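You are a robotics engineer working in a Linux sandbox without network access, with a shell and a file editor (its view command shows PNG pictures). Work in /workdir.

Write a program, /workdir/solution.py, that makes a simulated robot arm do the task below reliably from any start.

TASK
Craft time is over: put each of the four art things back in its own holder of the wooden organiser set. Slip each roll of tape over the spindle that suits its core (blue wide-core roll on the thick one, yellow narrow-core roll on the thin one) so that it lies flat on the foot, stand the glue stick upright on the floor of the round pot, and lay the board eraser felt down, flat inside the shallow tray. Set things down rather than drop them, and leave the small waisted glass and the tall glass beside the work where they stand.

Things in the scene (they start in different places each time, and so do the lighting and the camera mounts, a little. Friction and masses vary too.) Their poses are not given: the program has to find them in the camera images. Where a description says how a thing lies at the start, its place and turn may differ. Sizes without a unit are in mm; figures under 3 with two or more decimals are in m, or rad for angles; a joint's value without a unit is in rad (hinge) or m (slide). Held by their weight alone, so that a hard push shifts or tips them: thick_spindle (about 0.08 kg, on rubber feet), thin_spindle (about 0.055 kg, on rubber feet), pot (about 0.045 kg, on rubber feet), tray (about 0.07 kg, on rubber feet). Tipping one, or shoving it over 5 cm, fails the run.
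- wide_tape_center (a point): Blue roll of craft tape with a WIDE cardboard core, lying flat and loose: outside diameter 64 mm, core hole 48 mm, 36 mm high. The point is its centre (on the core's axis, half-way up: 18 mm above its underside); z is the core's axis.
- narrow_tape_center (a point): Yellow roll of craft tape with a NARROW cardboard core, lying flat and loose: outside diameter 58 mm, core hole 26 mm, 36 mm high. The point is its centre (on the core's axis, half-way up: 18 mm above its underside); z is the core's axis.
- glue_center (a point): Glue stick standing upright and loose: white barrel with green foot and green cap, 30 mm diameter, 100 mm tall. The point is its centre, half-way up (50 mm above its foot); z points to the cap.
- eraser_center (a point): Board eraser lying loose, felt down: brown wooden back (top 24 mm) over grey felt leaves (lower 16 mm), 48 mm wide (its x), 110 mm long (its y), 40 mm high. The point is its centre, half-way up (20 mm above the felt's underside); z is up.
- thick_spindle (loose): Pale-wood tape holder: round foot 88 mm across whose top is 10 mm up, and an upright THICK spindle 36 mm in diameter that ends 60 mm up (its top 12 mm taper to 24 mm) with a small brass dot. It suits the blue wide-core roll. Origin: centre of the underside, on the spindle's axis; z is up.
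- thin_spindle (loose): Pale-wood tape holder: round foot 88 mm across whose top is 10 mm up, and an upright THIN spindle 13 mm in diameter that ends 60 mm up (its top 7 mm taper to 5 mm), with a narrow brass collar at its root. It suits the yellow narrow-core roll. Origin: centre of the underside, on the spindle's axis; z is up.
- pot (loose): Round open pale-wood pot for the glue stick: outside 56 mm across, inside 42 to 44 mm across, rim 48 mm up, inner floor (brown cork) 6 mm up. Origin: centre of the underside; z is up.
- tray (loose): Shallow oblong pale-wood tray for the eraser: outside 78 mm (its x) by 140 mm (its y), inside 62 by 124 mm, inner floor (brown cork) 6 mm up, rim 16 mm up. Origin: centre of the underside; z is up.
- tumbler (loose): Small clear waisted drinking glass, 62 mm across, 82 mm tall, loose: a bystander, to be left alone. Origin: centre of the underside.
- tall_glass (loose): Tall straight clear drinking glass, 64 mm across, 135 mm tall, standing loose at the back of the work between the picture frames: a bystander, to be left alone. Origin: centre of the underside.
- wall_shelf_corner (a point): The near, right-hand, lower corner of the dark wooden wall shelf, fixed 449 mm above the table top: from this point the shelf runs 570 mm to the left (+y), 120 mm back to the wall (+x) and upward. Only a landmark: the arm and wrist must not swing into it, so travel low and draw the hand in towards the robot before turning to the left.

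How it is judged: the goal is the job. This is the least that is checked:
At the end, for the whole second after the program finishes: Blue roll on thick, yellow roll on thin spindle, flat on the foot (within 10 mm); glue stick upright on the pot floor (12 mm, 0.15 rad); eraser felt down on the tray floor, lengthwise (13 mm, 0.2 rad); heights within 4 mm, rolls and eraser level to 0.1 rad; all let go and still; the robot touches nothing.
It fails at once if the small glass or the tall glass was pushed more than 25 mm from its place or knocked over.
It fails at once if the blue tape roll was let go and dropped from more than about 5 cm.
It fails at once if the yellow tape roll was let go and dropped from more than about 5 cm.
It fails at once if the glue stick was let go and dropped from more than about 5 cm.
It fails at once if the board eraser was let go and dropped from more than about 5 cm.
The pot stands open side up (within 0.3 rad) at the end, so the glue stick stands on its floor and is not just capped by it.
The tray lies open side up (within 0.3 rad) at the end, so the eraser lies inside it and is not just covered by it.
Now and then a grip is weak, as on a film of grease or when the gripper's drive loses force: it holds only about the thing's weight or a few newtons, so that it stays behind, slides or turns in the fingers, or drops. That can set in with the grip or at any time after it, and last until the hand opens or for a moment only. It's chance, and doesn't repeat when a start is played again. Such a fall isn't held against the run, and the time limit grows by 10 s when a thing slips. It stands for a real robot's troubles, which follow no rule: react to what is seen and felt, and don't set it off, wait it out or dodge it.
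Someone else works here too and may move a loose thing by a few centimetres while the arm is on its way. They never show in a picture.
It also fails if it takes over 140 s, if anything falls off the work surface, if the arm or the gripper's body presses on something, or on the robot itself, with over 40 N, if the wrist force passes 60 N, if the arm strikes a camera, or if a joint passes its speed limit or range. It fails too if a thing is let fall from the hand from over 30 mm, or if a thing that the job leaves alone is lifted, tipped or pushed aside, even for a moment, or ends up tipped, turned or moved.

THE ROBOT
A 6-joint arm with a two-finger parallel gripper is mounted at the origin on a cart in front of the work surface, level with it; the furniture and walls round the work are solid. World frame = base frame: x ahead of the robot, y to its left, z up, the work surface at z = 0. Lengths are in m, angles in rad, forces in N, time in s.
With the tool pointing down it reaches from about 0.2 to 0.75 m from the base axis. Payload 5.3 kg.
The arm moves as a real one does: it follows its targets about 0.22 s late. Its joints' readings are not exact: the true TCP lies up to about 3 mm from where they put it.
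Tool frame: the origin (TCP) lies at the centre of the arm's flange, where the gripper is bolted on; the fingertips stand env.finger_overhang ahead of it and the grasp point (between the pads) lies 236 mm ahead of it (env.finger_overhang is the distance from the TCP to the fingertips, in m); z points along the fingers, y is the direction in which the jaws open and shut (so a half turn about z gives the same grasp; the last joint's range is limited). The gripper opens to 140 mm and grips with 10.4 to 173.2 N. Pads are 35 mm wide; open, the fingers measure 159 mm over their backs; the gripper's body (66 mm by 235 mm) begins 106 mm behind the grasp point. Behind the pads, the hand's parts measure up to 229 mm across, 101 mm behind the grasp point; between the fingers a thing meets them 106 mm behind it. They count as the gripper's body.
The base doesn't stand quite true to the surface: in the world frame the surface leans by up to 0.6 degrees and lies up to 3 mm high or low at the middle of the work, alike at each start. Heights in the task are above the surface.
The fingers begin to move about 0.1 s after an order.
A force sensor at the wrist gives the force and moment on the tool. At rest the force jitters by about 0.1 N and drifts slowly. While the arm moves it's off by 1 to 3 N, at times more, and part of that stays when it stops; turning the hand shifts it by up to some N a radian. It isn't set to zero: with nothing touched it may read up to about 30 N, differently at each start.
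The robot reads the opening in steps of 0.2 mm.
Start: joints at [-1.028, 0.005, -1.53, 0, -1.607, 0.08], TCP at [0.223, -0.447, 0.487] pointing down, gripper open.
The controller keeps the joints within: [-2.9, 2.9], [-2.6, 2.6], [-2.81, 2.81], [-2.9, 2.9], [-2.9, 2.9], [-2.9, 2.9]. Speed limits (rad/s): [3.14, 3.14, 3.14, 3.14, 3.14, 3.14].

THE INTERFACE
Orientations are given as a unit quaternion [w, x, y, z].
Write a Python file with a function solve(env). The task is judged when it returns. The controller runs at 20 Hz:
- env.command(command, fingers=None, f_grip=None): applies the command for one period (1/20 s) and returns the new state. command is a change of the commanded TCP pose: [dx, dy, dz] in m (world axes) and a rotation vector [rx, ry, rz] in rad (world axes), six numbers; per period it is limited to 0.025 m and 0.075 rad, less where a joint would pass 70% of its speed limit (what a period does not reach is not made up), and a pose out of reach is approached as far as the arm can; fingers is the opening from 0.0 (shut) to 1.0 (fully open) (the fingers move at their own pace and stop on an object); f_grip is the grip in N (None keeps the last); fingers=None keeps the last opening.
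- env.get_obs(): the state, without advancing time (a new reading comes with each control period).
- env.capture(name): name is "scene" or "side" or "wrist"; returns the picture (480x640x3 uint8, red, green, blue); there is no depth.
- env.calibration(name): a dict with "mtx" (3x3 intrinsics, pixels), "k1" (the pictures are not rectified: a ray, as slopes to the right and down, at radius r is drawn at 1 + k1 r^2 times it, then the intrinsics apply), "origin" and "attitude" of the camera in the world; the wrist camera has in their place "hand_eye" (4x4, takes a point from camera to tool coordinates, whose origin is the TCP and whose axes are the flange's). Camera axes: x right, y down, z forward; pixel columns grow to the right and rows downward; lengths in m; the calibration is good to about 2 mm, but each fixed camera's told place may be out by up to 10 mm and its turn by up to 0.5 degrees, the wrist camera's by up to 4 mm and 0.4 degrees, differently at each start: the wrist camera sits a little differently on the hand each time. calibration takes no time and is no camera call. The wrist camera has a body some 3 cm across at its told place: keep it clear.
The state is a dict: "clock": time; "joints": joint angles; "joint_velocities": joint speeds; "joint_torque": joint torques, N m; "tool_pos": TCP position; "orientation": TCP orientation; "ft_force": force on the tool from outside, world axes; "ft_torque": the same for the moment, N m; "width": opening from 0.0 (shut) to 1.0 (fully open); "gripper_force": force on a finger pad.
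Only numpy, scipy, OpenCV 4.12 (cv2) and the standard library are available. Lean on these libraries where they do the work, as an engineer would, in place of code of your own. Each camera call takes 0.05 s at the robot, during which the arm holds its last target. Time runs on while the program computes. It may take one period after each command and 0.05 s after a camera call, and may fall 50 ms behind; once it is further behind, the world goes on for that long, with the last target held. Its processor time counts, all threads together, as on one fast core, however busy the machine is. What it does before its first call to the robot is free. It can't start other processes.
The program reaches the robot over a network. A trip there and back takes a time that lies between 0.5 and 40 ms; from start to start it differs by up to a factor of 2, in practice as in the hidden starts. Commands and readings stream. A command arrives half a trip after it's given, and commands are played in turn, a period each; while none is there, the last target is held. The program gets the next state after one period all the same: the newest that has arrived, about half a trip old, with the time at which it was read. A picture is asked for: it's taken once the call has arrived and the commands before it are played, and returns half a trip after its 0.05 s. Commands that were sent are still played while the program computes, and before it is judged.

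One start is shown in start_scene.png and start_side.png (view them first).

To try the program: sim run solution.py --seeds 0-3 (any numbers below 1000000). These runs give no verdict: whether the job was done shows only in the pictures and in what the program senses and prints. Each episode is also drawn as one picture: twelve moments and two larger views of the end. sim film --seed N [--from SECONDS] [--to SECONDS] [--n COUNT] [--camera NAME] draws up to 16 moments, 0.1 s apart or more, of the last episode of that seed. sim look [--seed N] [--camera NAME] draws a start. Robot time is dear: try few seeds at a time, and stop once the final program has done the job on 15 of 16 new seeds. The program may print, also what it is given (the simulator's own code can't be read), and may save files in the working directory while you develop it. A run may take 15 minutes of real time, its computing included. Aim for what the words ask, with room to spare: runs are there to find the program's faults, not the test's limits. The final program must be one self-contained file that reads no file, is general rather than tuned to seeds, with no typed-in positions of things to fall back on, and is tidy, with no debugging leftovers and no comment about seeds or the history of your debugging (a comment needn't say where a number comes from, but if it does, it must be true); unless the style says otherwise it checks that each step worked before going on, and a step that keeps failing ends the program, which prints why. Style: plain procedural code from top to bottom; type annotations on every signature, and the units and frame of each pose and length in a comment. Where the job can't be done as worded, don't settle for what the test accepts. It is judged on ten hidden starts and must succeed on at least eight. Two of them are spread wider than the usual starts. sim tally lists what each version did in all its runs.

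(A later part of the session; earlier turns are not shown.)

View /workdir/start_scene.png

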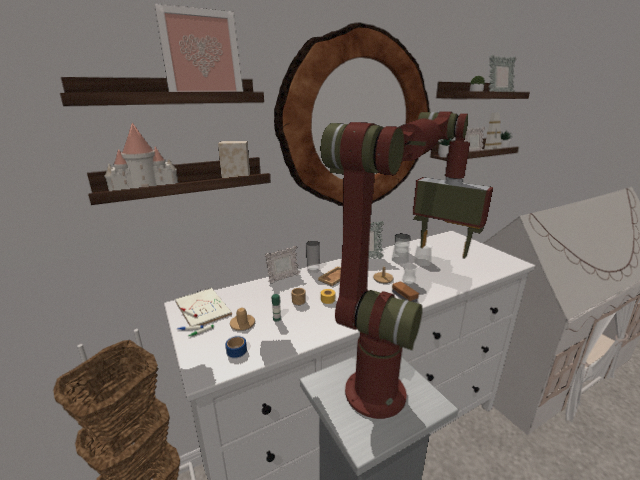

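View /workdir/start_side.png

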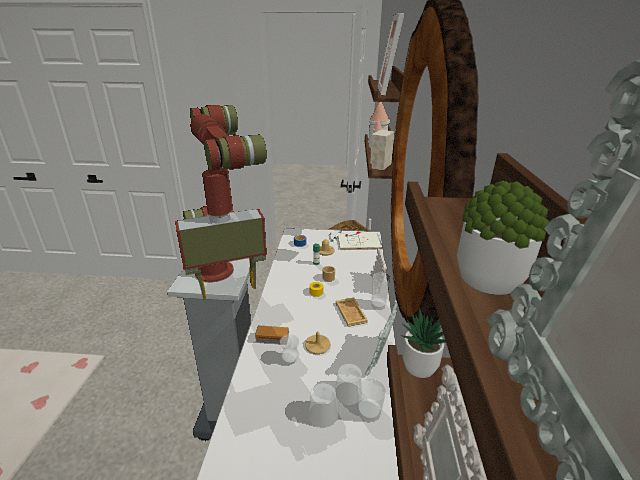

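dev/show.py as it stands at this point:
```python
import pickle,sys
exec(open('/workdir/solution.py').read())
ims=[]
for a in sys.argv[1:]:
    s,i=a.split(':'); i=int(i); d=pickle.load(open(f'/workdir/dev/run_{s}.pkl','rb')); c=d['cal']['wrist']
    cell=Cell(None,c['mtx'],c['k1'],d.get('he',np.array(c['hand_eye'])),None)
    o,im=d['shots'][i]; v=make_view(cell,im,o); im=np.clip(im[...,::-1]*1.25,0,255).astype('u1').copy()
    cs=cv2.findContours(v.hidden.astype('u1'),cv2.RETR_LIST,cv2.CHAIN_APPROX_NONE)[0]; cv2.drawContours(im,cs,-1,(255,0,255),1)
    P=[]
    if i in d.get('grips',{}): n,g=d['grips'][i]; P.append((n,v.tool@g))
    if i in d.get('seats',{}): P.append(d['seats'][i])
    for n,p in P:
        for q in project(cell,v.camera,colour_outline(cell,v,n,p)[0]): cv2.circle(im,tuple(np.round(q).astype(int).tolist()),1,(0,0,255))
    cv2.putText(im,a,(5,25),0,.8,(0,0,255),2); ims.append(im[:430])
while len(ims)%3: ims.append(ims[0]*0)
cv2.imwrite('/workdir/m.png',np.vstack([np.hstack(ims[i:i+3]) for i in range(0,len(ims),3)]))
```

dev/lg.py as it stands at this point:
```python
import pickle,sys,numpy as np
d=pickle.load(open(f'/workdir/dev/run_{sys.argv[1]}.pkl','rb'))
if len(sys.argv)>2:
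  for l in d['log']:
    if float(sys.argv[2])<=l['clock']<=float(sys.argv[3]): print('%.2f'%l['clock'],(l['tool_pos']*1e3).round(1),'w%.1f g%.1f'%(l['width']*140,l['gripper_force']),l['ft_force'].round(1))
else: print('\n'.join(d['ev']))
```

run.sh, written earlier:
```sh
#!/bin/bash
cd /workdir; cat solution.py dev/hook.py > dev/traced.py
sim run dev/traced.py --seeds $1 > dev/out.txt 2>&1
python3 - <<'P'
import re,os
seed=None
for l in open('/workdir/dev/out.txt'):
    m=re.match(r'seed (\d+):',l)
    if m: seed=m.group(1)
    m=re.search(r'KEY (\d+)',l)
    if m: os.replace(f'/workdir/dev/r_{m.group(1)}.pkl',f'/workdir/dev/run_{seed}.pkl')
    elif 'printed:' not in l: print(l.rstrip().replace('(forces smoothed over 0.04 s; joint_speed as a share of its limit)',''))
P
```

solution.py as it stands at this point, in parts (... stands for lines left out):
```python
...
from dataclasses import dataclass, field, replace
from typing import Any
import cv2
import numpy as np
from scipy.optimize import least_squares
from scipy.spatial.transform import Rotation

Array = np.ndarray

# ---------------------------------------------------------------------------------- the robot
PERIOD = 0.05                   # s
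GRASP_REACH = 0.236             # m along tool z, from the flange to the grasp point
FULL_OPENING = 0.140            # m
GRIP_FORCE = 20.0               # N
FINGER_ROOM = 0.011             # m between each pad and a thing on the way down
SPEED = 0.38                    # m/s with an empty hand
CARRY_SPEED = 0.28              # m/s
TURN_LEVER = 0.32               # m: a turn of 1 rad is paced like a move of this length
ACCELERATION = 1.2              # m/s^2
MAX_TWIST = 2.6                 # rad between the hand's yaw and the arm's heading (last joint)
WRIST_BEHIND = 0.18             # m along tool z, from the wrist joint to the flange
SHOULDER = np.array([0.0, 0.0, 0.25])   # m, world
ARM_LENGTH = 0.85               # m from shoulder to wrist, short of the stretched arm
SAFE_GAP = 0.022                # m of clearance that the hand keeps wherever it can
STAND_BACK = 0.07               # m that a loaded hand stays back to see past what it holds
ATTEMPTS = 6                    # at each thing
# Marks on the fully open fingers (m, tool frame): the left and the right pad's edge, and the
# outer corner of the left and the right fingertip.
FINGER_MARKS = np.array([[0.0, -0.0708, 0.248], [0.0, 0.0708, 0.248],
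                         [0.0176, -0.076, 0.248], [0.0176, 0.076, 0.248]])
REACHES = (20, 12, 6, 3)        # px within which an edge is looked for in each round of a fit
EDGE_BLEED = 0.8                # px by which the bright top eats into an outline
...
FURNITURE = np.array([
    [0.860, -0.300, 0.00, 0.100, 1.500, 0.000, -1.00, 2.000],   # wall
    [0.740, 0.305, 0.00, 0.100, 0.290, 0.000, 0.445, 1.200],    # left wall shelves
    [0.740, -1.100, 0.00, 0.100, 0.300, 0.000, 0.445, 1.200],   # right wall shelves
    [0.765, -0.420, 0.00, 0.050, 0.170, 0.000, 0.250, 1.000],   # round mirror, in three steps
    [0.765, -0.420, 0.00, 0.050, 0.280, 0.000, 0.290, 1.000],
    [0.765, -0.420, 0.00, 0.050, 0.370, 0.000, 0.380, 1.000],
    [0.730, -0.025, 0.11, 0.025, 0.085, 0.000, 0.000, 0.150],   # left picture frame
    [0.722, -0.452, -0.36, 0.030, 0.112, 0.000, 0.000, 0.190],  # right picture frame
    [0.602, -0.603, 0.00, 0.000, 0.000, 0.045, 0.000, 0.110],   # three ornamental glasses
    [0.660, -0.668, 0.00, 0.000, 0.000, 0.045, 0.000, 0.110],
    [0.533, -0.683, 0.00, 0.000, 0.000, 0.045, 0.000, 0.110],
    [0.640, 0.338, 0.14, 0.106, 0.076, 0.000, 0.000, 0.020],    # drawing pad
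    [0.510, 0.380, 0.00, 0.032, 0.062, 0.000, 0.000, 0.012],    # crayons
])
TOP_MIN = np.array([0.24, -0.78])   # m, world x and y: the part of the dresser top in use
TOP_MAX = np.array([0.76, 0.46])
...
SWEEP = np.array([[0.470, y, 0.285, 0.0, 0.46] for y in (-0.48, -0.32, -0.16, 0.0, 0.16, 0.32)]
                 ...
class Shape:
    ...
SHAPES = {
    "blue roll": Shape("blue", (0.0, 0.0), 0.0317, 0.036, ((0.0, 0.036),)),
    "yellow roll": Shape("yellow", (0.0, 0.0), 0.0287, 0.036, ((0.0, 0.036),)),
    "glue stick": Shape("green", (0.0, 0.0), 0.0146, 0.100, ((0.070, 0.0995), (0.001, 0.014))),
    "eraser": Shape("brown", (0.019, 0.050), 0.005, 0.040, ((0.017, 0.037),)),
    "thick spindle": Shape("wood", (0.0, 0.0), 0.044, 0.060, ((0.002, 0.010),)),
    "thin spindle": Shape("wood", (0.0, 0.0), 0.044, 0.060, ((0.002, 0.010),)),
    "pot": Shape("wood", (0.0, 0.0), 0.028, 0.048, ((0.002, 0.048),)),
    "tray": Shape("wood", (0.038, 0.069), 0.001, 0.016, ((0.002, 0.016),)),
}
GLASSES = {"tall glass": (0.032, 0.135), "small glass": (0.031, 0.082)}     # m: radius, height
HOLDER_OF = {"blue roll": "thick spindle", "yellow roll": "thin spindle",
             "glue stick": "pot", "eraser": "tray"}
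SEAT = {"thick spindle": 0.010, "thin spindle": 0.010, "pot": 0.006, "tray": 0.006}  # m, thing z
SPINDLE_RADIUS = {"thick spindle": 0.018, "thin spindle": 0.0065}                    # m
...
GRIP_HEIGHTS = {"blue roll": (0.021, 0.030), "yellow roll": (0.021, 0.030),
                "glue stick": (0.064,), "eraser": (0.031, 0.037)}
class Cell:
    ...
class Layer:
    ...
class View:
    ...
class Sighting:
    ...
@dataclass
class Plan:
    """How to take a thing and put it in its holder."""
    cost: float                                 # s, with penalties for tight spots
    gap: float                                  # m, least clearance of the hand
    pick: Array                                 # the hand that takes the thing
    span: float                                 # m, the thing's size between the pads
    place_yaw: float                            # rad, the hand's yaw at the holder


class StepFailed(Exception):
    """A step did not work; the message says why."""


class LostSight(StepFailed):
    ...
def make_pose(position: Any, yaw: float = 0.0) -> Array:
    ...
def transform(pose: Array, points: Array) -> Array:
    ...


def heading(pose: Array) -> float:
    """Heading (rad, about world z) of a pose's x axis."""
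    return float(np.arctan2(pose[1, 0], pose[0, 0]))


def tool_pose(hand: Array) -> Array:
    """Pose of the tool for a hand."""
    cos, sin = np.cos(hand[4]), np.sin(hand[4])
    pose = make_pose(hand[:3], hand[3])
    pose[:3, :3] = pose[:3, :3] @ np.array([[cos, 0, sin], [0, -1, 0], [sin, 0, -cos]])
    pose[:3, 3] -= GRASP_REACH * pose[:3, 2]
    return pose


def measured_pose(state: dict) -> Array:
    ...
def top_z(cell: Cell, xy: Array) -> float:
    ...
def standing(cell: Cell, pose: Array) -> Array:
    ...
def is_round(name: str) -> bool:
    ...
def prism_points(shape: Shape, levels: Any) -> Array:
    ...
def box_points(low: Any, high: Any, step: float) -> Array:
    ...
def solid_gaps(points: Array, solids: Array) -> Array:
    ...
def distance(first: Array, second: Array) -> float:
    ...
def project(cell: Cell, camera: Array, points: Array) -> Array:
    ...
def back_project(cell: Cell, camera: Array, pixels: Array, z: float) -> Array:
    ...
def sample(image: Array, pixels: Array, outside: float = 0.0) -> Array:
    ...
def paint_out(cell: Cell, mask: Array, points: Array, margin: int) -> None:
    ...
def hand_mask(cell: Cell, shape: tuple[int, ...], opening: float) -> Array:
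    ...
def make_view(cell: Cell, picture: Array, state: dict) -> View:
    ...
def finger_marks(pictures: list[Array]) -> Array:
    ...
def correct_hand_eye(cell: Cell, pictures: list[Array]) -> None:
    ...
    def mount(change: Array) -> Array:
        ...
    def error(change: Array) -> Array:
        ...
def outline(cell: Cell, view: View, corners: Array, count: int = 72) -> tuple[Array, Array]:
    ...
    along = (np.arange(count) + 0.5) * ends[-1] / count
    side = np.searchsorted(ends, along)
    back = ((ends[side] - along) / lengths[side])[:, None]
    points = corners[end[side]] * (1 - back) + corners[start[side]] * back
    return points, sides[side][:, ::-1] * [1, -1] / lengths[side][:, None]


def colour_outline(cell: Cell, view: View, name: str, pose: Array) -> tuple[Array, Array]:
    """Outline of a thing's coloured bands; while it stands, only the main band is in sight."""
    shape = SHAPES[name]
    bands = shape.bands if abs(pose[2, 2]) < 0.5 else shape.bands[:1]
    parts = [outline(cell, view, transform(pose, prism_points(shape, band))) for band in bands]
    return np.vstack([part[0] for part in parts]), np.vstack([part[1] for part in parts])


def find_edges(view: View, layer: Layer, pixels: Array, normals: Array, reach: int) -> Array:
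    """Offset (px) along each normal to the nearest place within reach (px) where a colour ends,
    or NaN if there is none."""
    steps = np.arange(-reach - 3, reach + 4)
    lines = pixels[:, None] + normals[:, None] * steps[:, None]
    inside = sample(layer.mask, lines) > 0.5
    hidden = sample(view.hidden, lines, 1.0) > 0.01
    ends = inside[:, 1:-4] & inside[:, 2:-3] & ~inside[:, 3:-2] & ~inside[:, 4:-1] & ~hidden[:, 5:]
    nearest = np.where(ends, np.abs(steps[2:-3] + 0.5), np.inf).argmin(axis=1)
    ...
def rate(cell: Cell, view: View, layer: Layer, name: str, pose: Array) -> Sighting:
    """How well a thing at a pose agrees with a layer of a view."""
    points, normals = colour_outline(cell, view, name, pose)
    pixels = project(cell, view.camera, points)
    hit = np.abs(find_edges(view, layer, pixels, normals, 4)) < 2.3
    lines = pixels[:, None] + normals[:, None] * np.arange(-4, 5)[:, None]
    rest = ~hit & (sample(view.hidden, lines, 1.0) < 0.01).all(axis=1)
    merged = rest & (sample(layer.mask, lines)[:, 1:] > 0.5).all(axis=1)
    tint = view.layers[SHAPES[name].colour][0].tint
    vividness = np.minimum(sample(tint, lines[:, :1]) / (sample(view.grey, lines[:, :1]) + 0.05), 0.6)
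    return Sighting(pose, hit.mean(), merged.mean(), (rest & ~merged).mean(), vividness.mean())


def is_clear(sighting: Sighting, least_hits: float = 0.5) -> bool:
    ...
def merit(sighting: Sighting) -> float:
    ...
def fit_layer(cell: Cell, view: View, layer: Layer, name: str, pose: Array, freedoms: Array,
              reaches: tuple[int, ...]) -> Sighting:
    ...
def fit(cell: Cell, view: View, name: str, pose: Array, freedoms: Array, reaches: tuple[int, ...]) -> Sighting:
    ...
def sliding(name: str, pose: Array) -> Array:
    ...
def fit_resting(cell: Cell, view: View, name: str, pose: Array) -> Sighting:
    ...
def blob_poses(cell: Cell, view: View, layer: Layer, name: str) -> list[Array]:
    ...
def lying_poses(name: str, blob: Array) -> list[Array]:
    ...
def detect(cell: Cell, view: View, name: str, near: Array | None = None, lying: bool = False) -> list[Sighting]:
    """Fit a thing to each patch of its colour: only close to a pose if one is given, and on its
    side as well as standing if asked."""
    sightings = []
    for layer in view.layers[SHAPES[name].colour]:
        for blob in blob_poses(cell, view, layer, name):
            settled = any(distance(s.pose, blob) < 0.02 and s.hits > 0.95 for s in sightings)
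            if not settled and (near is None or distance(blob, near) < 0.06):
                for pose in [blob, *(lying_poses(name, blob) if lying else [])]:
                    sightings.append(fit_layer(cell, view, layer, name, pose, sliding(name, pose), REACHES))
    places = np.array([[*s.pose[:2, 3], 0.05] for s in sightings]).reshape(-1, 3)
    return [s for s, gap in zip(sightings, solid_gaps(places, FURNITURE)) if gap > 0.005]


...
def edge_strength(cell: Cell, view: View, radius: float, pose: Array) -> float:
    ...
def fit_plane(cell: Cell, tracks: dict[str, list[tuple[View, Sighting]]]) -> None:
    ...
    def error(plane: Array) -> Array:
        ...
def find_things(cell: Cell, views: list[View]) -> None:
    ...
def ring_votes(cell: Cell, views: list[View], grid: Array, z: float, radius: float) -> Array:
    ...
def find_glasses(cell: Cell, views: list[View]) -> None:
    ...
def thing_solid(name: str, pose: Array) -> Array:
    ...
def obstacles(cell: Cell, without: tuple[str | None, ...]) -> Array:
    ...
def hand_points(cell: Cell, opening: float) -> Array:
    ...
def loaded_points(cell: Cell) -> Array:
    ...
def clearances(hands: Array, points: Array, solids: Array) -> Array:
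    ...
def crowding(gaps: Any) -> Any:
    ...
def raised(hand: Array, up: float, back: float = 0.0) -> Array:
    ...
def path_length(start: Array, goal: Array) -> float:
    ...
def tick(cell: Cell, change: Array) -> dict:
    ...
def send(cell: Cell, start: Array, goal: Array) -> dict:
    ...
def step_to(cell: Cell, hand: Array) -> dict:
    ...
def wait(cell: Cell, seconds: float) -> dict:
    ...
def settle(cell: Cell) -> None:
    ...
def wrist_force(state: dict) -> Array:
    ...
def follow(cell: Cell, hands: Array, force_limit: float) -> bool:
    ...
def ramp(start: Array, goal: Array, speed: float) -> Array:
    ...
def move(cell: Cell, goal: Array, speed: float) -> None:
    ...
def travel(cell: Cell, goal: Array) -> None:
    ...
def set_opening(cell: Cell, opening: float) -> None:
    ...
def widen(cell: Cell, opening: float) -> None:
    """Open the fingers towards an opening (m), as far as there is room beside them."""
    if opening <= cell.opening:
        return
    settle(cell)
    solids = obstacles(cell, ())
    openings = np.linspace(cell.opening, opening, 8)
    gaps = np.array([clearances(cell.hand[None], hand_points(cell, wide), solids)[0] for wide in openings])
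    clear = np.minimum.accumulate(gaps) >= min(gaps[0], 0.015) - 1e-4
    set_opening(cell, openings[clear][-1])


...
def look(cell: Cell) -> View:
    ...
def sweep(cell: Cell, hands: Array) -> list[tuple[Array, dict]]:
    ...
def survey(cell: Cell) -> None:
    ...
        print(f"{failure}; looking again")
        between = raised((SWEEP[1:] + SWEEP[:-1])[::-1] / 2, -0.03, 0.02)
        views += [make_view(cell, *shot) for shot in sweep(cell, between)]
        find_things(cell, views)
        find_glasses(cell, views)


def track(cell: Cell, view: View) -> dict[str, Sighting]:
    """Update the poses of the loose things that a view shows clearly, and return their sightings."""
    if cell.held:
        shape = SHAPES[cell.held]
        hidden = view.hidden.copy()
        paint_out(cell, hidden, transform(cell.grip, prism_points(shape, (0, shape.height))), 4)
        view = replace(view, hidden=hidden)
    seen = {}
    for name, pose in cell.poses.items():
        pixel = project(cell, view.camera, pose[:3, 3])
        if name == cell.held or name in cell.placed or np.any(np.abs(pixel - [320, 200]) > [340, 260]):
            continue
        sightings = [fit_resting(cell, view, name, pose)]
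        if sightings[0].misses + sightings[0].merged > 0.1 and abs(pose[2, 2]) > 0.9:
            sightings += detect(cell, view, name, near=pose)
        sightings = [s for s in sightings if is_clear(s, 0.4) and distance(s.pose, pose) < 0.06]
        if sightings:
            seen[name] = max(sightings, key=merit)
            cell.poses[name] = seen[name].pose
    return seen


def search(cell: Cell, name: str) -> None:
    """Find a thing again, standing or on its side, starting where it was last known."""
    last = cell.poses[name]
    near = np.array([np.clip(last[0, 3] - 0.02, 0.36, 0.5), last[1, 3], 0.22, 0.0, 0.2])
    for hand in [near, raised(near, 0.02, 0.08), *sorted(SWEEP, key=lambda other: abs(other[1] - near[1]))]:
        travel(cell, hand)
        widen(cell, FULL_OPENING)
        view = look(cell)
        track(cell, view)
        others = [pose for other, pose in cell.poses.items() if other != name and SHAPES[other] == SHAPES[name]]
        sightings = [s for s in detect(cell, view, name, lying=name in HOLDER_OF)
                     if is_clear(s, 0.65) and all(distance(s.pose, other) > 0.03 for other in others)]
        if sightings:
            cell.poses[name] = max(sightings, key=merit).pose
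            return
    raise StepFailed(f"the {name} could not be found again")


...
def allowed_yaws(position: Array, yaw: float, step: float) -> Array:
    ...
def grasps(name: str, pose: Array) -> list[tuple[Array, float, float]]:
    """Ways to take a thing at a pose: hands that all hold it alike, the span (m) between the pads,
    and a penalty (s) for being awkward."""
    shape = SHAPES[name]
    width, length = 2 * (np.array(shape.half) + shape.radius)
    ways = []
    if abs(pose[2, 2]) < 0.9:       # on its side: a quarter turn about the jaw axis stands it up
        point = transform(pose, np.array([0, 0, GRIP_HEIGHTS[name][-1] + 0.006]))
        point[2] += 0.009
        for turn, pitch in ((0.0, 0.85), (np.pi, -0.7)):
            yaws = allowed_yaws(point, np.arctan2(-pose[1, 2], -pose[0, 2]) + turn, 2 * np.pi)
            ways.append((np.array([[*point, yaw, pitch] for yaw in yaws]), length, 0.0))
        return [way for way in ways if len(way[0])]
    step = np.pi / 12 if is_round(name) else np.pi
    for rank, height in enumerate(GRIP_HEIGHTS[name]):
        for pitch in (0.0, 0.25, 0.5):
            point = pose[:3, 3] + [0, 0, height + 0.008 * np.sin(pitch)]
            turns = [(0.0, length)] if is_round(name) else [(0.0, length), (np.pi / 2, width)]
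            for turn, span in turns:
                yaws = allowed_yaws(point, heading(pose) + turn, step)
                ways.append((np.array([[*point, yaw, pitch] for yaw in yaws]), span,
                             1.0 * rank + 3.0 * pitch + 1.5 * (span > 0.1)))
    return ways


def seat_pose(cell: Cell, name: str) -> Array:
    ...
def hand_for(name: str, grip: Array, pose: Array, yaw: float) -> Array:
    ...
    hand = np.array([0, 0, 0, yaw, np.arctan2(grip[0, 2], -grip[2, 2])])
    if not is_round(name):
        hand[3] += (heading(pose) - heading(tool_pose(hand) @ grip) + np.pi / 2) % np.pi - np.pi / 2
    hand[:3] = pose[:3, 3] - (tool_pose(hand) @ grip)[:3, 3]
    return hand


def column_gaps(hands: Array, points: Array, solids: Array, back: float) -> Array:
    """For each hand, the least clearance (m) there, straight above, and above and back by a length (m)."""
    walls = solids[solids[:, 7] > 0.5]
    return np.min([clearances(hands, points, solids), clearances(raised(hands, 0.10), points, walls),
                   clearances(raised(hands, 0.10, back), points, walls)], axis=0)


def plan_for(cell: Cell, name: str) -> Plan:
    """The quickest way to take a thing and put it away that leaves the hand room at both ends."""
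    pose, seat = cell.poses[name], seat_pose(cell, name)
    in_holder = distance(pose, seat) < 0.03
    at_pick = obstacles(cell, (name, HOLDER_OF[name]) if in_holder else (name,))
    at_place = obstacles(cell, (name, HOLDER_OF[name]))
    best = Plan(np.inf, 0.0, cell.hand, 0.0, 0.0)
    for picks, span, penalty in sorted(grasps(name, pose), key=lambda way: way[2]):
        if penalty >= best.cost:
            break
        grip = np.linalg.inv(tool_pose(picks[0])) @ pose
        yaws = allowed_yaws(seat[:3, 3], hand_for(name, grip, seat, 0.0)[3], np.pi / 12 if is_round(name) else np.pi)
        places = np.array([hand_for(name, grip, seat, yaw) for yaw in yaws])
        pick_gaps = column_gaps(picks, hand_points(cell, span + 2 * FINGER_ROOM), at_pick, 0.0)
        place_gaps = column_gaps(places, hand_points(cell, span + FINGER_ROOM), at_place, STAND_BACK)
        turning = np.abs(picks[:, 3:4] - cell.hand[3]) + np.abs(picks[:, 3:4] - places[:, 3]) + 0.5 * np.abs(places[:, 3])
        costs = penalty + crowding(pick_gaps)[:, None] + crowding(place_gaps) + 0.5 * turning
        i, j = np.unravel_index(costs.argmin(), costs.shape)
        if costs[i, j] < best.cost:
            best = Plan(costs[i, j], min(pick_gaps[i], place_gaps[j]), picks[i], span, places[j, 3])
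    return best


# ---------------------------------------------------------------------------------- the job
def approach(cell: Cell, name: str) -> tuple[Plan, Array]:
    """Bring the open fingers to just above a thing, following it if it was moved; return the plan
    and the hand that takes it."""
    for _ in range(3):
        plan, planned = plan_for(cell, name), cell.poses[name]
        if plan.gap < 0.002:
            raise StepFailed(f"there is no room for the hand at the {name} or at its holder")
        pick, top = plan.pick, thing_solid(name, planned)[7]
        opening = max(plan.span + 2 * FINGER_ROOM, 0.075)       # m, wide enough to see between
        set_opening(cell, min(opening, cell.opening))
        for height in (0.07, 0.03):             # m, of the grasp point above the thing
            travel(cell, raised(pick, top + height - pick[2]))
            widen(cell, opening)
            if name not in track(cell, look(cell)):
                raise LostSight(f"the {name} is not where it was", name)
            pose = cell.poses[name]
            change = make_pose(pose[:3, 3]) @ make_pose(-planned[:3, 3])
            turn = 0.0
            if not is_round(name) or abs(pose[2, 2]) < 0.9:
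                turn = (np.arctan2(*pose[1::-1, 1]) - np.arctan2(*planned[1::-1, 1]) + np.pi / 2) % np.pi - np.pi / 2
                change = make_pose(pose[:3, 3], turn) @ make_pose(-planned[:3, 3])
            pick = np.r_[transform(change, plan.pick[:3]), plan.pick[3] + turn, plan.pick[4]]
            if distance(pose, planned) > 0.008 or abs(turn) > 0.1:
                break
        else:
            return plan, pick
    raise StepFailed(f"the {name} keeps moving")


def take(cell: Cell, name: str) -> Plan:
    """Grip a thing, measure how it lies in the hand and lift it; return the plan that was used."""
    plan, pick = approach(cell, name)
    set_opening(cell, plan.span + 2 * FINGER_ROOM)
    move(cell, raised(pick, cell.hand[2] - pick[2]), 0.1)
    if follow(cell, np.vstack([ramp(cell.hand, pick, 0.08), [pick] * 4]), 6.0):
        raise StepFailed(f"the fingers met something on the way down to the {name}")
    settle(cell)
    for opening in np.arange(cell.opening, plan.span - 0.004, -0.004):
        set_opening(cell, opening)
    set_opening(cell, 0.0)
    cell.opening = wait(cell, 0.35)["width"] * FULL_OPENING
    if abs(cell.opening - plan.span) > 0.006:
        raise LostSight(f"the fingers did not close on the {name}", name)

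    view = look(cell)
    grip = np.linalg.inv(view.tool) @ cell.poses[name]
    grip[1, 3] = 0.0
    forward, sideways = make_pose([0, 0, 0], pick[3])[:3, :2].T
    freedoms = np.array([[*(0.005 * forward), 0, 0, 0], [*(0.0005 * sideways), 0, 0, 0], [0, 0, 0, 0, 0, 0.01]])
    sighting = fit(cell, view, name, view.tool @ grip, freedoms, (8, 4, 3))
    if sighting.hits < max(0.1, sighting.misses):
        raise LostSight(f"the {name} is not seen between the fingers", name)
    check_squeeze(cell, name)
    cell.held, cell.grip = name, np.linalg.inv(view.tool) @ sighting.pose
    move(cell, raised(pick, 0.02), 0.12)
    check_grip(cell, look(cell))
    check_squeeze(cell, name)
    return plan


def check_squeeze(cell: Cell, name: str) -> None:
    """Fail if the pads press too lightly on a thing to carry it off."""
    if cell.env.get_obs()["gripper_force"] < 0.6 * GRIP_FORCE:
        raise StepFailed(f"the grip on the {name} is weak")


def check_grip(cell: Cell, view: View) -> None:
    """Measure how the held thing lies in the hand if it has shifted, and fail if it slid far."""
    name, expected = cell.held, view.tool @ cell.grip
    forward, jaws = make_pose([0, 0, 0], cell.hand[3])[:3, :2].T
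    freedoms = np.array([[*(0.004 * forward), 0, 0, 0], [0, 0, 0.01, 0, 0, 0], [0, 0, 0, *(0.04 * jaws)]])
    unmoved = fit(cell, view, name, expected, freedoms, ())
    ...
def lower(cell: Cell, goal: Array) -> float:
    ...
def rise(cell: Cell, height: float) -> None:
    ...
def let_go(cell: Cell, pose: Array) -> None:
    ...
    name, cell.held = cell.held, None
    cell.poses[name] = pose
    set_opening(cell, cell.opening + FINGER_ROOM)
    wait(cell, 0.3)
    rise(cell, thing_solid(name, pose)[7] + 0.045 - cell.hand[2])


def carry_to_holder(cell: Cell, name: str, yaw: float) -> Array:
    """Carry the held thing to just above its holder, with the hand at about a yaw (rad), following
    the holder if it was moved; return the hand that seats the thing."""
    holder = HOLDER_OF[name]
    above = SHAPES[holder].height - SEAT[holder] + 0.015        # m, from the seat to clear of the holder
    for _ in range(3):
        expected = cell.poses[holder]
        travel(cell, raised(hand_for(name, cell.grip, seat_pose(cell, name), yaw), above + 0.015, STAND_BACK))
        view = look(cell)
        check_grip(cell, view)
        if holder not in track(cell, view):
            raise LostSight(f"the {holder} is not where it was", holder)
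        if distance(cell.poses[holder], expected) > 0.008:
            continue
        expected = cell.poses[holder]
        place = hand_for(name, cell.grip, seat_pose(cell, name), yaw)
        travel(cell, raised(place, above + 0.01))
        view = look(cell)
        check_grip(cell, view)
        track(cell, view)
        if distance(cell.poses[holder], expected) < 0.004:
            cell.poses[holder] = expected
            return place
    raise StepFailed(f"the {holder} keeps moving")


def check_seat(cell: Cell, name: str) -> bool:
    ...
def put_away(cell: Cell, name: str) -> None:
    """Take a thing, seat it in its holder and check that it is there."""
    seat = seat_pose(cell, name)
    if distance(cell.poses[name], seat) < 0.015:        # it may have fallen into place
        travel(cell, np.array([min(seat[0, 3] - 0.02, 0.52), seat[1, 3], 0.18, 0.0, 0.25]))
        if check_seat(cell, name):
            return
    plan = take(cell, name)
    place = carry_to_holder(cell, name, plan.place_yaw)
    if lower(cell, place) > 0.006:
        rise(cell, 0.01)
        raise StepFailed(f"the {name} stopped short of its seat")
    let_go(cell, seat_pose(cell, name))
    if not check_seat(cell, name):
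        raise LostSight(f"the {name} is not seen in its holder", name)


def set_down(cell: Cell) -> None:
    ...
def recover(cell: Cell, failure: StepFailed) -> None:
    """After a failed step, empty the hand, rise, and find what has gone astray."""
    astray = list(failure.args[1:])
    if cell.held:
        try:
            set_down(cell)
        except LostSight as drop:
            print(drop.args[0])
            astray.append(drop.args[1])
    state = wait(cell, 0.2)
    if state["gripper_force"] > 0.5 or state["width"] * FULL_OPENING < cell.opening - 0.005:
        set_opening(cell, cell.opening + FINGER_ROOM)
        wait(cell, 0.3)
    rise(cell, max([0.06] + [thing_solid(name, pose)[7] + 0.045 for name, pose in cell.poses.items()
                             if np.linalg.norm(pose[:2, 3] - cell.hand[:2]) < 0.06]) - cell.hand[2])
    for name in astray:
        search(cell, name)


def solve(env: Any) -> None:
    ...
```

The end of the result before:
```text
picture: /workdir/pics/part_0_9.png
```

```bash
cd /workdir; python3 - <<'E'
exec(open('dev/ed.py').read())
rep("GRIP_FORCE = 20.0               # N","GRIP_FORCE = 15.0               # N, low enough for a jammed thing to slide in the pads")
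rep("< 0.6 * GRIP_FORCE","< 0.75 * GRIP_FORCE")
fn('colour_outline','''
def colour_outline(cell: Cell, view: View, name: str, pose: Array) -> tuple[Array, Array]:
    """Outline of a thing's main band and, when it lies on its side, of the outer half of any other."""
    shape = SHAPES[name]
    points, normals = outline(cell, view, transform(pose, prism_points(shape, shape.bands[0])))
    for band in shape.bands[1:] if abs(pose[2, 2]) < 0.5 else ():
        more, directions = outline(cell, view, transform(pose, prism_points(shape, band)))
        away = project(cell, view.camera, more.mean(axis=0)) - project(cell, view.camera, points.mean(axis=0))
        outer = directions @ away > 0.3 * np.linalg.norm(away)
        points, normals = np.vstack([points, more[outer]]), np.vstack([normals, directions[outer]])
    return points, normals
''')
rep("STAND_BACK = 0.07               # m that a loaded hand stays back to see past what it holds\n","")
rep('''def column_gaps(hands: Array, points: Array, solids: Array, back: float) -> Array:
    """For each hand, the least clearance (m) there, straight above, and above and back by a length (m)."""''','''def stand_back(hand: Array) -> float:
    """How far back (m) a loaded hand has to stay for the camera to see past what it holds."""
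    return 0.07 * (1 + hand[4])


def column_gaps(hands: Array, points: Array, solids: Array, back: float) -> Array:
    """For each hand, the least clearance (m) there, straight above, and above and back by a length (m)."""''')
rep("at_place, STAND_BACK)","at_place, stand_back(places[0]))")
rep('''        travel(cell, raised(hand_for(name, cell.grip, seat_pose(cell, name), yaw), above + 0.015, STAND_BACK))
''','''        place = hand_for(name, cell.grip, seat_pose(cell, name), yaw)
        travel(cell, raised(place, above + 0.015, stand_back(place)))
''')
rep("    set_opening(cell, openings[clear][-1])\n","    set_opening(cell, openings[clear][-1])\n    wait(cell, PERIOD + (cell.opening - openings[0]) / 0.28)\n")
rep('''def track(''','''def is_another(cell: Cell, name: str, pose: Array) -> bool:
    """Whether what was taken for a thing at a pose is really another one of about its size."""
    return any(other != name and is_round(other) == is_round(name) and distance(known, pose) < 0.02
               and abs(SHAPES[other].radius - SHAPES[name].radius) < 0.003 for other, known in cell.poses.items())


def track(''')
rep("if is_clear(s, 0.4) and distance(s.pose, pose) < 0.06]","\n                     if is_clear(s, 0.4) and distance(s.pose, pose) < 0.06 and not is_another(cell, name, s.pose)]")
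rep("sightings = [s for s in sightings \n","sightings = [s for s in sightings\n")
rep('''        others = [pose for other, pose in cell.poses.items() if other != name and SHAPES[other] == SHAPES[name]]
        sightings = [s for s in detect(cell, view, name, lying=name in HOLDER_OF)
                     if is_clear(s, 0.65) and all(distance(s.pose, other) > 0.03 for other in others)]
''','''        sightings = detect(cell, view, name, lying=True) if name in HOLDER_OF else detect(cell, view, name, near=last)
        sightings = [s for s in sightings if is_clear(s, 0.65) and not is_another(cell, name, s.pose)]
''')
fn('check_grip','''
def measure_grip(cell: Cell, view: View) -> float:
    """Update how the held thing lies in the hand; return how far (m) any part of it has shifted,
    or infinity if it cannot be made out."""
    name, expected = cell.held, view.tool @ cell.grip
    forward, jaws = make_pose([0, 0, 0], cell.hand[3])[:3, :2].T
    freedoms = np.array([[*(0.004 * forward), 0, 0, 0], [0, 0, 0.01, 0, 0, 0], [0, 0, 0, *(0.04 * jaws)]])
    unmoved = fit(cell, view, name, expected, freedoms, ())
    if unmoved.misses <= max(0.06, 0.5 * unmoved.hits):
        return 0.0
    sighting = fit(cell, view, name, expected, freedoms, (28, *REACHES))
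    if sighting.hits < max(0.1, 2 * sighting.misses):
        return np.inf
    cell.grip = np.linalg.inv(view.tool) @ sighting.pose
    corners = prism_points(SHAPES[name], (0, SHAPES[name].height))
    return float(np.linalg.norm(transform(sighting.pose, corners) - transform(expected, corners), axis=1).max())


def check_grip(cell: Cell, view: View) -> None:
    """Allow for a small shift of the held thing in the fingers, and fail if it slid far."""
    if measure_grip(cell, view) > 0.006:
        raise StepFailed(f"the {cell.held} slid in the fingers")
''')
rep('''        rise(cell, 0.01)
''','''        rise(cell, 0.02)
        measure_grip(cell, look(cell))
''')
rep("(distance(blob, near) < 0.06" if False else "distance(blob, near) < 0.06","distance(blob, near) < 0.08")
save()
E
dev/run.sh 8-9 "['glue stick','blue roll','eraser']"
```

```text
seed 8: ran (104.23 s, 4.24 s of it while the program computed)
  peaks : {'wrist_N': 8.65, 'joint_speed': 0.49}; upsets: ['wide_tape was moved 16 mm at 18.9 s']
     30.9 #17 the yellow roll is in its holder
     38.2 #21 TEST DROP blue roll [ 0.4819 -0.1163  0.0888]
     38.7 #21 the blue roll slipped out of the fingers; trying again
     49.9 #28   found blue roll [ 0.5691 -0.0226  0.0291] up [-0.7866 -0.6175  0.    ]
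     56.8 #32 TEST DROP glue stick [0.4158 0.2567 0.0283]
     57.3 #32 the glue stick slipped out of the fingers; trying again
     60.3 #33   found glue stick [0.4183 0.2518 0.0115] up [ 0.1332 -0.9911  0.    ]
     75.5 #40 the glue stick is in its holder
     83.5 #44 TEST DROP eraser [ 0.3903 -0.3075  0.0828]
     84.0 #44 the eraser slipped out of the fingers; trying again
     87.3 #45   found eraser [ 0.3993 -0.2945 -0.0006] up [0. 0. 1.]
    101.8 #52 the eraser is in its holder
    101.8 #52 there is no room for the hand at the blue roll or at its holder; trying again
    102.1 #52 there is no room for the hand at the blue roll or at its holder; trying again
    102.4 #52 there is no room for the hand at the blue roll or at its holder; trying again
    102.6 #52 there is no room for the hand at the blue roll or at its holder; trying again
    102.9 #52 giving up: there is no room for the hand at the blue roll or at its holder
    yell gap31 p0.00 dz-0.3 off1.5 h1.00 | blue gap21 p0.00 glue gap50 p0.00 glue gap31 p-0.70 dz-6.0 off2.8 h1.00 | eras gap4 p0.25 eras gap5 p0.25 dz3.7 off2.0 h0.94 |
      weak blue roll 38.3-38.7 [0.0, 0.0, 0.0, 0.0, 0.0, 0.0, 0.0, 0.0]
      weak glue stick 56.9-57.3 [0.0, 0.0, 0.0, 0.0, 0.0, 0.0, 0.0, 0.0]
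      weak eraser 83.7-84.0 [0.0, 0.0, 0.0, 0.0, 0.0, 0.0, 0.0, 0.0]
seed 9: ran (97.12 s, 5.28 s of it while the program computed)
  peaks : {'wrist_N': 12.68, 'joint_speed': 0.54}; upsets: ['wide_tape was moved 22 mm at 19.2 s']
     25.6 #15 TEST DROP blue roll [ 0.4074 -0.1682  0.0884]
     26.1 #15 the blue roll slipped out of the fingers; trying again
     28.4 #16   found blue roll [ 0.4735 -0.2292 -0.    ] up [0. 0. 1.]
     41.6 #23 the blue roll is in its holder
     48.5 #27 TEST DROP glue stick [0.3874 0.2337 0.0782]
     49.0 #27 the glue stick slipped out of the fingers; trying again
     52.1 #28   found glue stick [0.4139 0.2193 0.0124] up [ 0.7234 -0.6904  0.    ]
     65.1 #35 the yellow roll is in its holder
     72.1 #39 TEST DROP eraser [ 0.5042 -0.1299  0.0679]
     72.6 #39 the eraser slipped out of the fingers; trying again
     77.3 #41   found eraser [ 0.5284 -0.0832  0.0234] up [-0.5036  0.864   0.    ]
     94.6 #49 the eraser is in its holder
     94.6 #49 there is no room for the hand at the glue stick or at its holder; trying again
     95.1 #49 there is no room for the hand at the glue stick or at its holder; trying again
     95.3 #49 there is no room for the hand at the glue stick or at its holder; trying again
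     95.6 #49 there is no room for the hand at the glue stick or at its holder; trying again
     95.8 #49 giving up: there is no room for the hand at the glue stick or at its holder
    blue gap45 p0.00 blue gap30 p0.00 dz1.0 off1.2 h1.00 | glue gap26 p0.00 yell gap28 p0.25 dz-0.3 off0.9 h0.93 | eras gap18 p0.50 eras gap34 p-0.70 dz1.9 off2.0 h0.97 |
      weak blue roll 25.7-26.1 [0.0, 0.0, 0.0, 0.0, 0.0, 0.0, 0.0, 0.0]
      weak glue stick 48.6-49.0 [0.0, 0.0, 0.0, 0.0, 0.0, 0.0, 0.0, 0.0]
      weak eraser 72.2-72.6 [0.0, 0.0, 0.0, 0.1, 0.2, 6.3, 2.9, 0.3]
seed 8 drawn, picture: /workdir/pics/film_25_8.png
seed 9 drawn, picture: /workdir/pics/film_25_9.png
2 run
```

```bash
cd /workdir; python3 dev/show.py 8:22 8:23 8:28 8:40 8:52 9:28 9:40 9:41 9:49; python3 dev/lg.py 8 | grep -E "plan|survey" | cut -c1-450;  python3 dev/lg.py 9 | grep survey
```

View /workdir/m.png

```text
 15.2 #10 survey [-0.0003 -0.0044 -0.0049] [array([ 0.7225, -0.175 ]), array([ 0.5825, -0.465 ])] {'blue roll': array([ 0.459, -0.007]), 'yellow roll': array([ 0.422, -0.162]), 'glue stick': array([0.399, 0.38 ]), 'eraser': array([ 0.364, -0.397]), 'thick spindle': array([ 0.584, -0.349]), 'thin spindle': array([ 0.433, -0.53 ]), 'pot': array([ 0.539, -0.207]), 'tray': array([0.584, 0.071])}
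 20.1 #12 plan yellow roll Plan(cost=np.float64(0.06630105981320433), gap=np.float32(0.030829087), pick=array([ 0.4224, -0.1618,  0.0196,  0.0663,  0.    ]), span=np.float64(0.0574), place_yaw=np.float64(0.0))
 34.2 #19 plan blue roll Plan(cost=np.float64(0.03854676233840593), gap=np.float32(0.020796489), pick=array([ 0.4666,  0.0056,  0.0187, -0.0096,  0.    ]), span=np.float64(0.0634), place_yaw=np.float64(0.0))
 53.0 #30 plan glue stick Plan(cost=np.float64(0.006760900480356935), gap=np.float32(0.05), pick=array([ 0.3992,  0.3804,  0.0601, -0.0068,  0.    ]), span=np.float64(0.0292), place_yaw=np.float64(0.0))
 63.8 #35 plan glue stick Plan(cost=np.float64(1.109945043371126), gap=np.float32(0.031043088), pick=array([ 0.4277,  0.1824,  0.0205, -1.4372, -0.7   ]), span=np.float64(0.0292), place_yaw=np.float64(-1.308996938995747))
 79.5 #42 plan eraser Plan(cost=np.float64(10.559539355057208), gap=np.float32(0.003658676), pick=array([ 0.3644, -0.398 ,  0.033 , -2.2755,  0.25  ]), span=np.float64(0.11), place_yaw=np.float64(-0.15800592329497043))
 90.8 #47 plan eraser Plan(cost=np.float64(9.4398587803401), gap=np.float32(0.004870709), pick=array([ 0.3993, -0.2945,  0.0324,  1.2031,  0.25  ]), span=np.float64(0.11), place_yaw=np.float64(-0.15800592329497043))
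 15.2 #10 survey [-0.0051  0.0081 -0.0055] [array([ 0.715 , -0.1775]), array([ 0.4375, -0.5025])] {'blue roll': array([ 0.412, -0.279]), 'yellow roll': array([ 0.457, -0.133]), 'glue stick': array([0.359, 0.355]), 'eraser': array([ 0.472, -0.023]), 'thick spindle': array([0.515, 0.114]), 'thin spindle': array([ 0.609, -0.246]), 'pot': array([ 0.539, -0.165]), 'tray': array([ 0.594, -0.408])}
```

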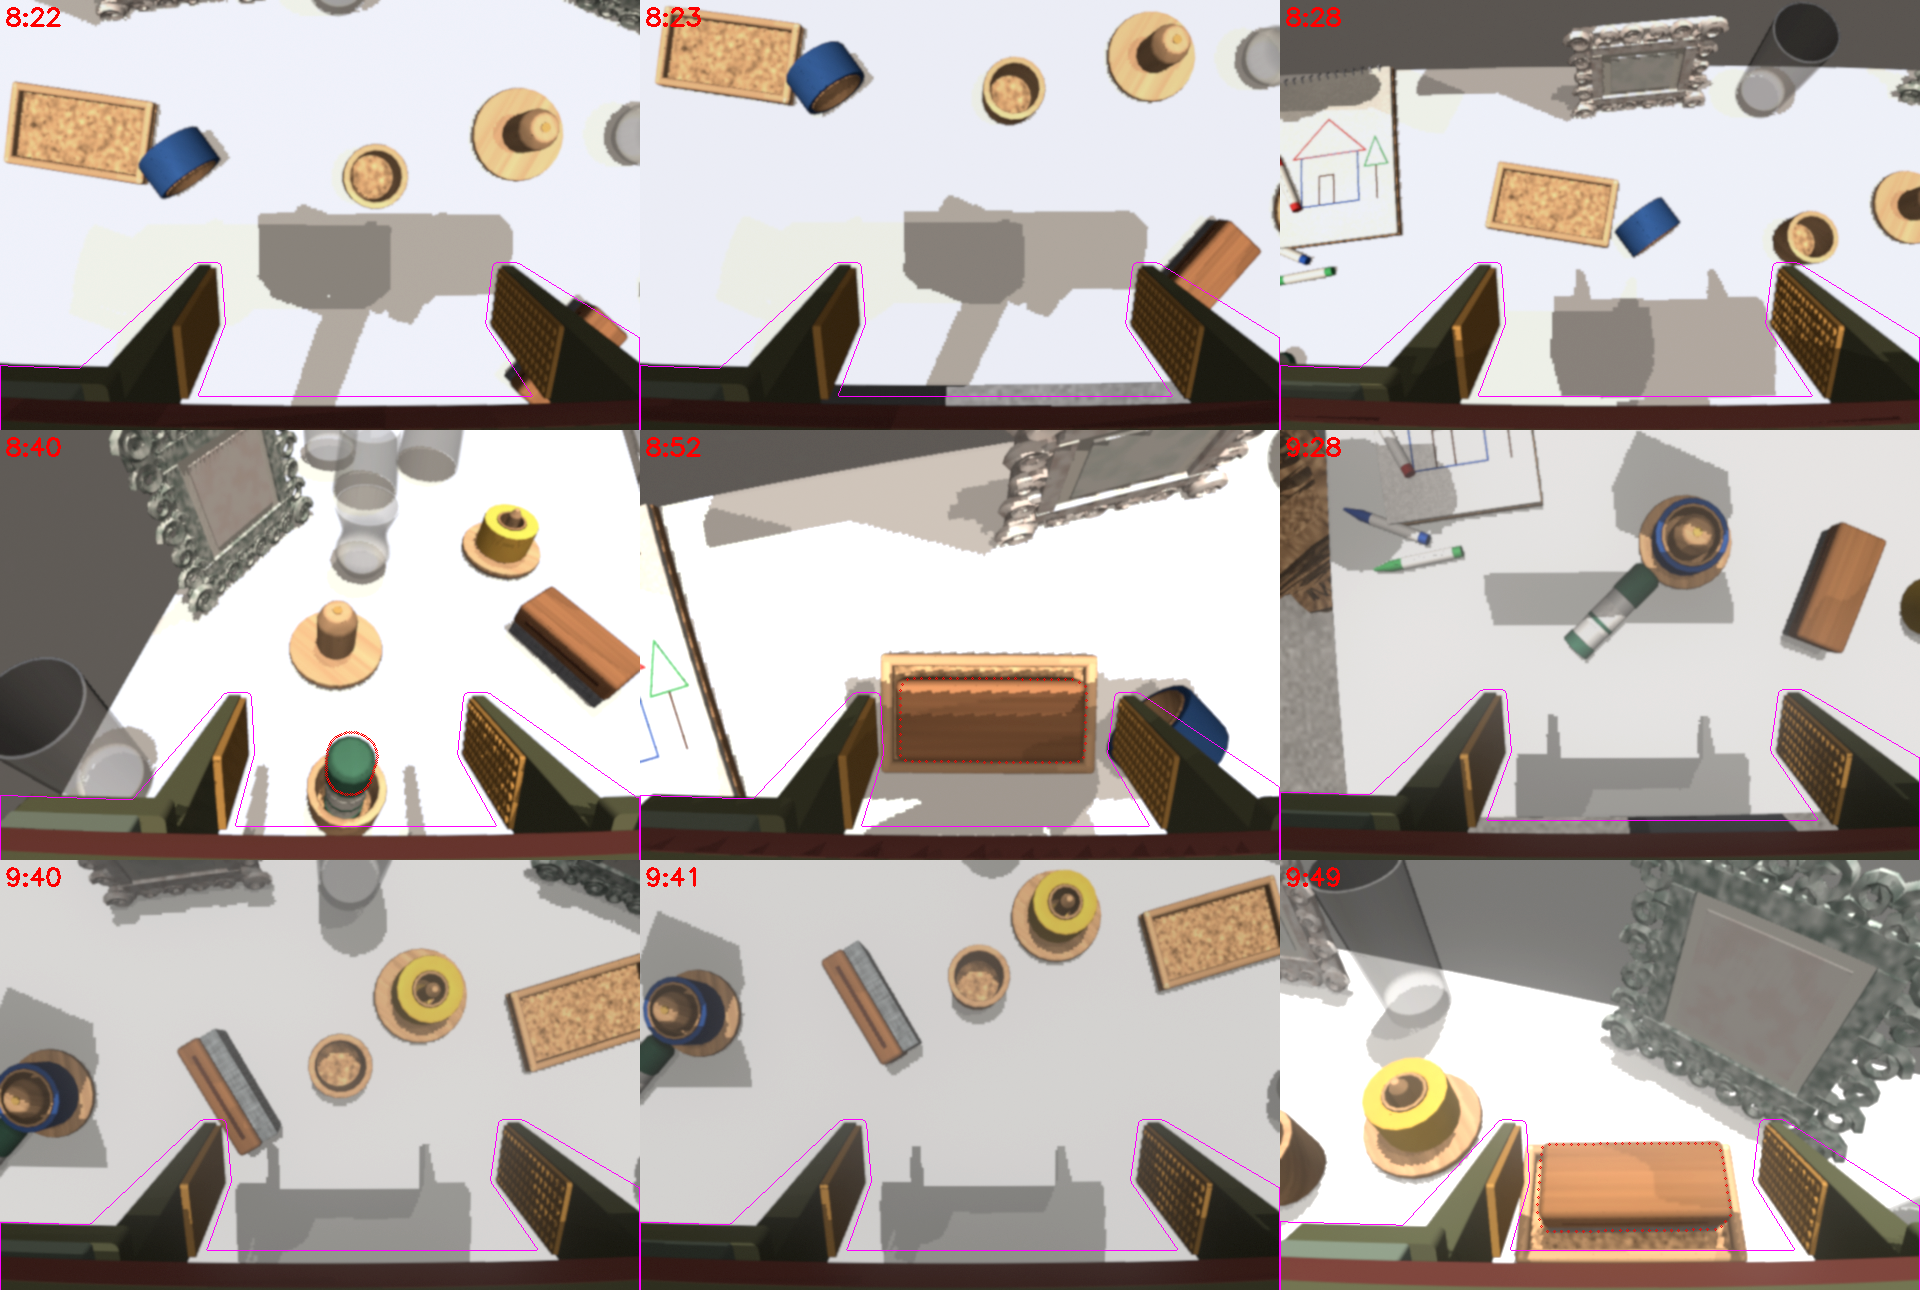

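```bash
cd /workdir; python3 - <<'E'
exec(open('dev/ed.py').read())
rep("    place_yaw: float                            # rad, the hand's yaw at the holder\n","    place_yaw: float | None                     # rad, the hand's yaw at the holder; None: only move it\n")
rep('''# ---------------------------------------------------------------------------------- the job
''','''def plan_shift(cell: Cell, name: str) -> Plan:
    """The roomiest way to take a thing just as it lies, only to move it to a better place."""
    pose, shape = cell.poses[name], SHAPES[name]
    ways = grasps(name, pose)
    if abs(pose[2, 2]) < 0.9:
        point = transform(pose, np.array([0, 0, shape.height / 2])) + [0, 0, 0.005]
        ways = [(np.array([[*point, yaw, pitch] for yaw in allowed_yaws(point, axis_heading(pose) + turn, np.pi)]),
                 span, 3.0 * pitch) for pitch in (0.0, 0.25)
                for turn, span in ((0.0, 2 * (shape.half[1] + shape.radius)), (np.pi / 2, shape.height))]
    plans, solids = [], obstacles(cell, (name,))
    for picks, span, penalty in ways:
        gaps = column_gaps(picks, hand_points(cell, span + 2 * FINGER_ROOM), solids, 0.0)
        plans += [Plan(penalty + crowding(gap) + 0.5 * abs(pick[3]), gap, pick, span, None)
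                  for pick, gap in zip(picks, gaps)]
    return min(plans, key=lambda plan: plan.cost)


def spots_near(xy: Array, step: float) -> Array:
    """A grid of places (m, world x and y) a step (m) apart round a place, well inside the dresser top."""
    spots = xy + step * np.mgrid[-7:8, -7:8].reshape(2, -1).T
    return spots[np.all((spots > TOP_MIN + 0.06) & (spots < TOP_MAX - 0.06), axis=1)]


def roomy_spot(cell: Cell, pick: Array) -> Array:
    """The hand that lays the held thing, taken with a hand, where it can well be taken to its holder."""
    name, solids = cell.held, obstacles(cell, (cell.held,))
    spots = spots_near(pick[:2], 0.04)
    room = solid_gaps(np.column_stack([spots, np.full(len(spots), 0.01)]), solids)
    spots = spots[np.argsort(0.1 * np.linalg.norm(spots - pick[:2], axis=1) - np.minimum(room, 0.1))[:6]]
    hands = np.array([[*spot, pick[2] + top_z(cell, spot) - top_z(cell, pick), yaw, pick[4]]
                      for spot in spots for yaw in allowed_yaws(spot, 0.0, np.pi / 4)])
    costs = [plan_for(replace(cell, poses={**cell.poses, name: tool_pose(hand) @ cell.grip}), name).cost
             for hand in hands]
    return hands[np.argmin(costs + crowding(clearances(hands, loaded_points(cell), solids)))]


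# ---------------------------------------------------------------------------------- the job
''')
rep('''def tool_pose(''','''def axis_heading(pose: Array) -> float:
    """Heading (rad, about world z) of a pose's z axis, for a thing on its side."""
    return float(np.arctan2(pose[1, 2], pose[0, 2]))


def tool_pose(''')
rep('''        for turn, pitch in ((0.0, 0.85), (np.pi, -0.7)):
            yaws = allowed_yaws(point, np.arctan2(-pose[1, 2], -pose[0, 2]) + turn, 2 * np.pi)''','''        for turn, pitch in ((0.0, -0.7), (np.pi, 0.85)):
            yaws = allowed_yaws(point, axis_heading(pose) + turn, 2 * np.pi)''')
rep('''        if plan.gap < 0.002:
''','''        if plan.gap < 0.002:
            plan = plan_shift(cell, name)
        if plan.gap < 0.002:
''')
rep('''f"there is no room for the hand at the {name} or at its holder"''','''f"there is no room for the hand at the {name}"''')
rep('''    plan = take(cell, name)
''','''    plan = take(cell, name)
    if plan.place_yaw is None:
        spot = roomy_spot(cell, plan.pick)
        set_down(cell, spot, tool_pose(spot) @ cell.grip)
        raise StepFailed(f"there was no room to put the {name} away from where it lay")
''')
fn('set_down','''
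def stand_aside(cell: Cell) -> None:
    """Stand the held thing on the nearest free spot of the dresser top."""
    name, solids = cell.held, obstacles(cell, (cell.held,))
    pose = tool_pose(cell.hand) @ cell.grip
    spots = spots_near(pose[:2, 3], 0.02)
    poses = [standing(cell, make_pose([*spot, 0], heading(pose))) for spot in spots]
    hands = np.array([hand_for(name, cell.grip, goal, cell.hand[3]) for goal in poses])
    detours = np.linalg.norm(spots - pose[:2, 3], axis=1)
    best = np.argmin(crowding(clearances(hands, loaded_points(cell), solids)) + 30 * detours)
    set_down(cell, hands[best], poses[best])
''')
rep("            set_down(cell)\n","            stand_aside(cell)\n")
rep('''def carry_to_holder(''','''def set_down(cell: Cell, goal: Array, pose: Array) -> None:
    """Carry the held thing to a hand at which it rests on the dresser top with a pose, and let go."""
    travel(cell, raised(goal, 0.02))
    settle(cell)
    lower(cell, goal)
    let_go(cell, pose)


def carry_to_holder(''')
save()
E
dev/run.sh 8 "['blue roll']";  dev/run.sh 9 "['glue stick']"
```

```text
seed 8: ran (103.91 s, 3.92 s of it while the program computed)
  peaks : {'wrist_N': 8.66, 'joint_speed': 0.7}; upsets: ['wide_tape was moved 16 mm at 19.5 s']
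     31.4 #17 the yellow roll is in its holder
     38.7 #21 TEST DROP blue roll [ 0.482  -0.1163  0.0888]
     39.2 #21 the blue roll slipped out of the fingers; trying again
     50.2 #28   found blue roll [ 0.5649 -0.0198  0.0291] up [-0.6934 -0.7206  0.    ]
     55.9 #31 the grip on the glue stick is weak; trying again
     70.5 #38 the glue stick is in its holder
     89.2 #45 the blue roll is in its holder
    102.5 #52 the eraser is in its holder
    yell gap31 p0.00 dz-0.3 off1.5 h1.00 | blue gap20 p0.00 glue gap50 p0.00 glue gap50 p0.00 dz0.2 off2.1 h1.00 | blue gap9 p-0.70 dz0.6 off0.7 h1.00 | eras gap24 p0.25 dz4.1 off2.6 h0.89 |
      weak blue roll 38.8-39.2 [0.0, 0.0, 0.0, 0.0, 0.0, 0.0, 0.0, 0.0]
seed 8 drawn, picture: /workdir/pics/film_26_8.png
1 run
seed 9: ran (87.25 s, 3.73 s of it while the program computed)
  peaks : {'wrist_N': 13.2, 'joint_speed': 0.55}; upsets: ['wide_tape was moved 22 mm at 19.1 s']
     32.1 #18 the blue roll is in its holder
     39.0 #22 TEST DROP glue stick [0.3844 0.2324 0.0782]
     39.5 #22 the glue stick slipped out of the fingers; trying again
     42.0 #23   found glue stick [0.3919 0.2062 0.0121] up [ 0.1422 -0.9898  0.    ]
     57.7 #30 the glue stick is in its holder
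     71.2 #37 the yellow roll is in its holder
     85.8 #44 the eraser is in its holder
    blue gap45 p0.00 dz1.5 off1.6 h1.00 | glue gap37 p0.00 glue gap28 p-0.70 dz-6.0 off3.8 h0.82 | yell gap25 p0.25 dz-0.3 off1.4 h0.96 | eras gap18 p0.50 dz-1.2 off1.5 h0.79 |
      weak glue stick 39.2-39.5 [0.0, 0.0, 0.0, 0.0, 0.0, 0.0, 0.0, 0.0]
      weak glue stick 48.4-55.7 [11.1, 15.0, 15.0, 15.0, 15.0, 15.0, 15.0, 15.0, 15.0, 15.0, 15.0, 15.0, 15.0, 15.0, 15.0, 15.0, 15.0, 15.0, 15.0, 15.0, 15.0, 15.0]
seed 9 drawn, picture: /workdir/pics/film_27_9.png
1 run
```

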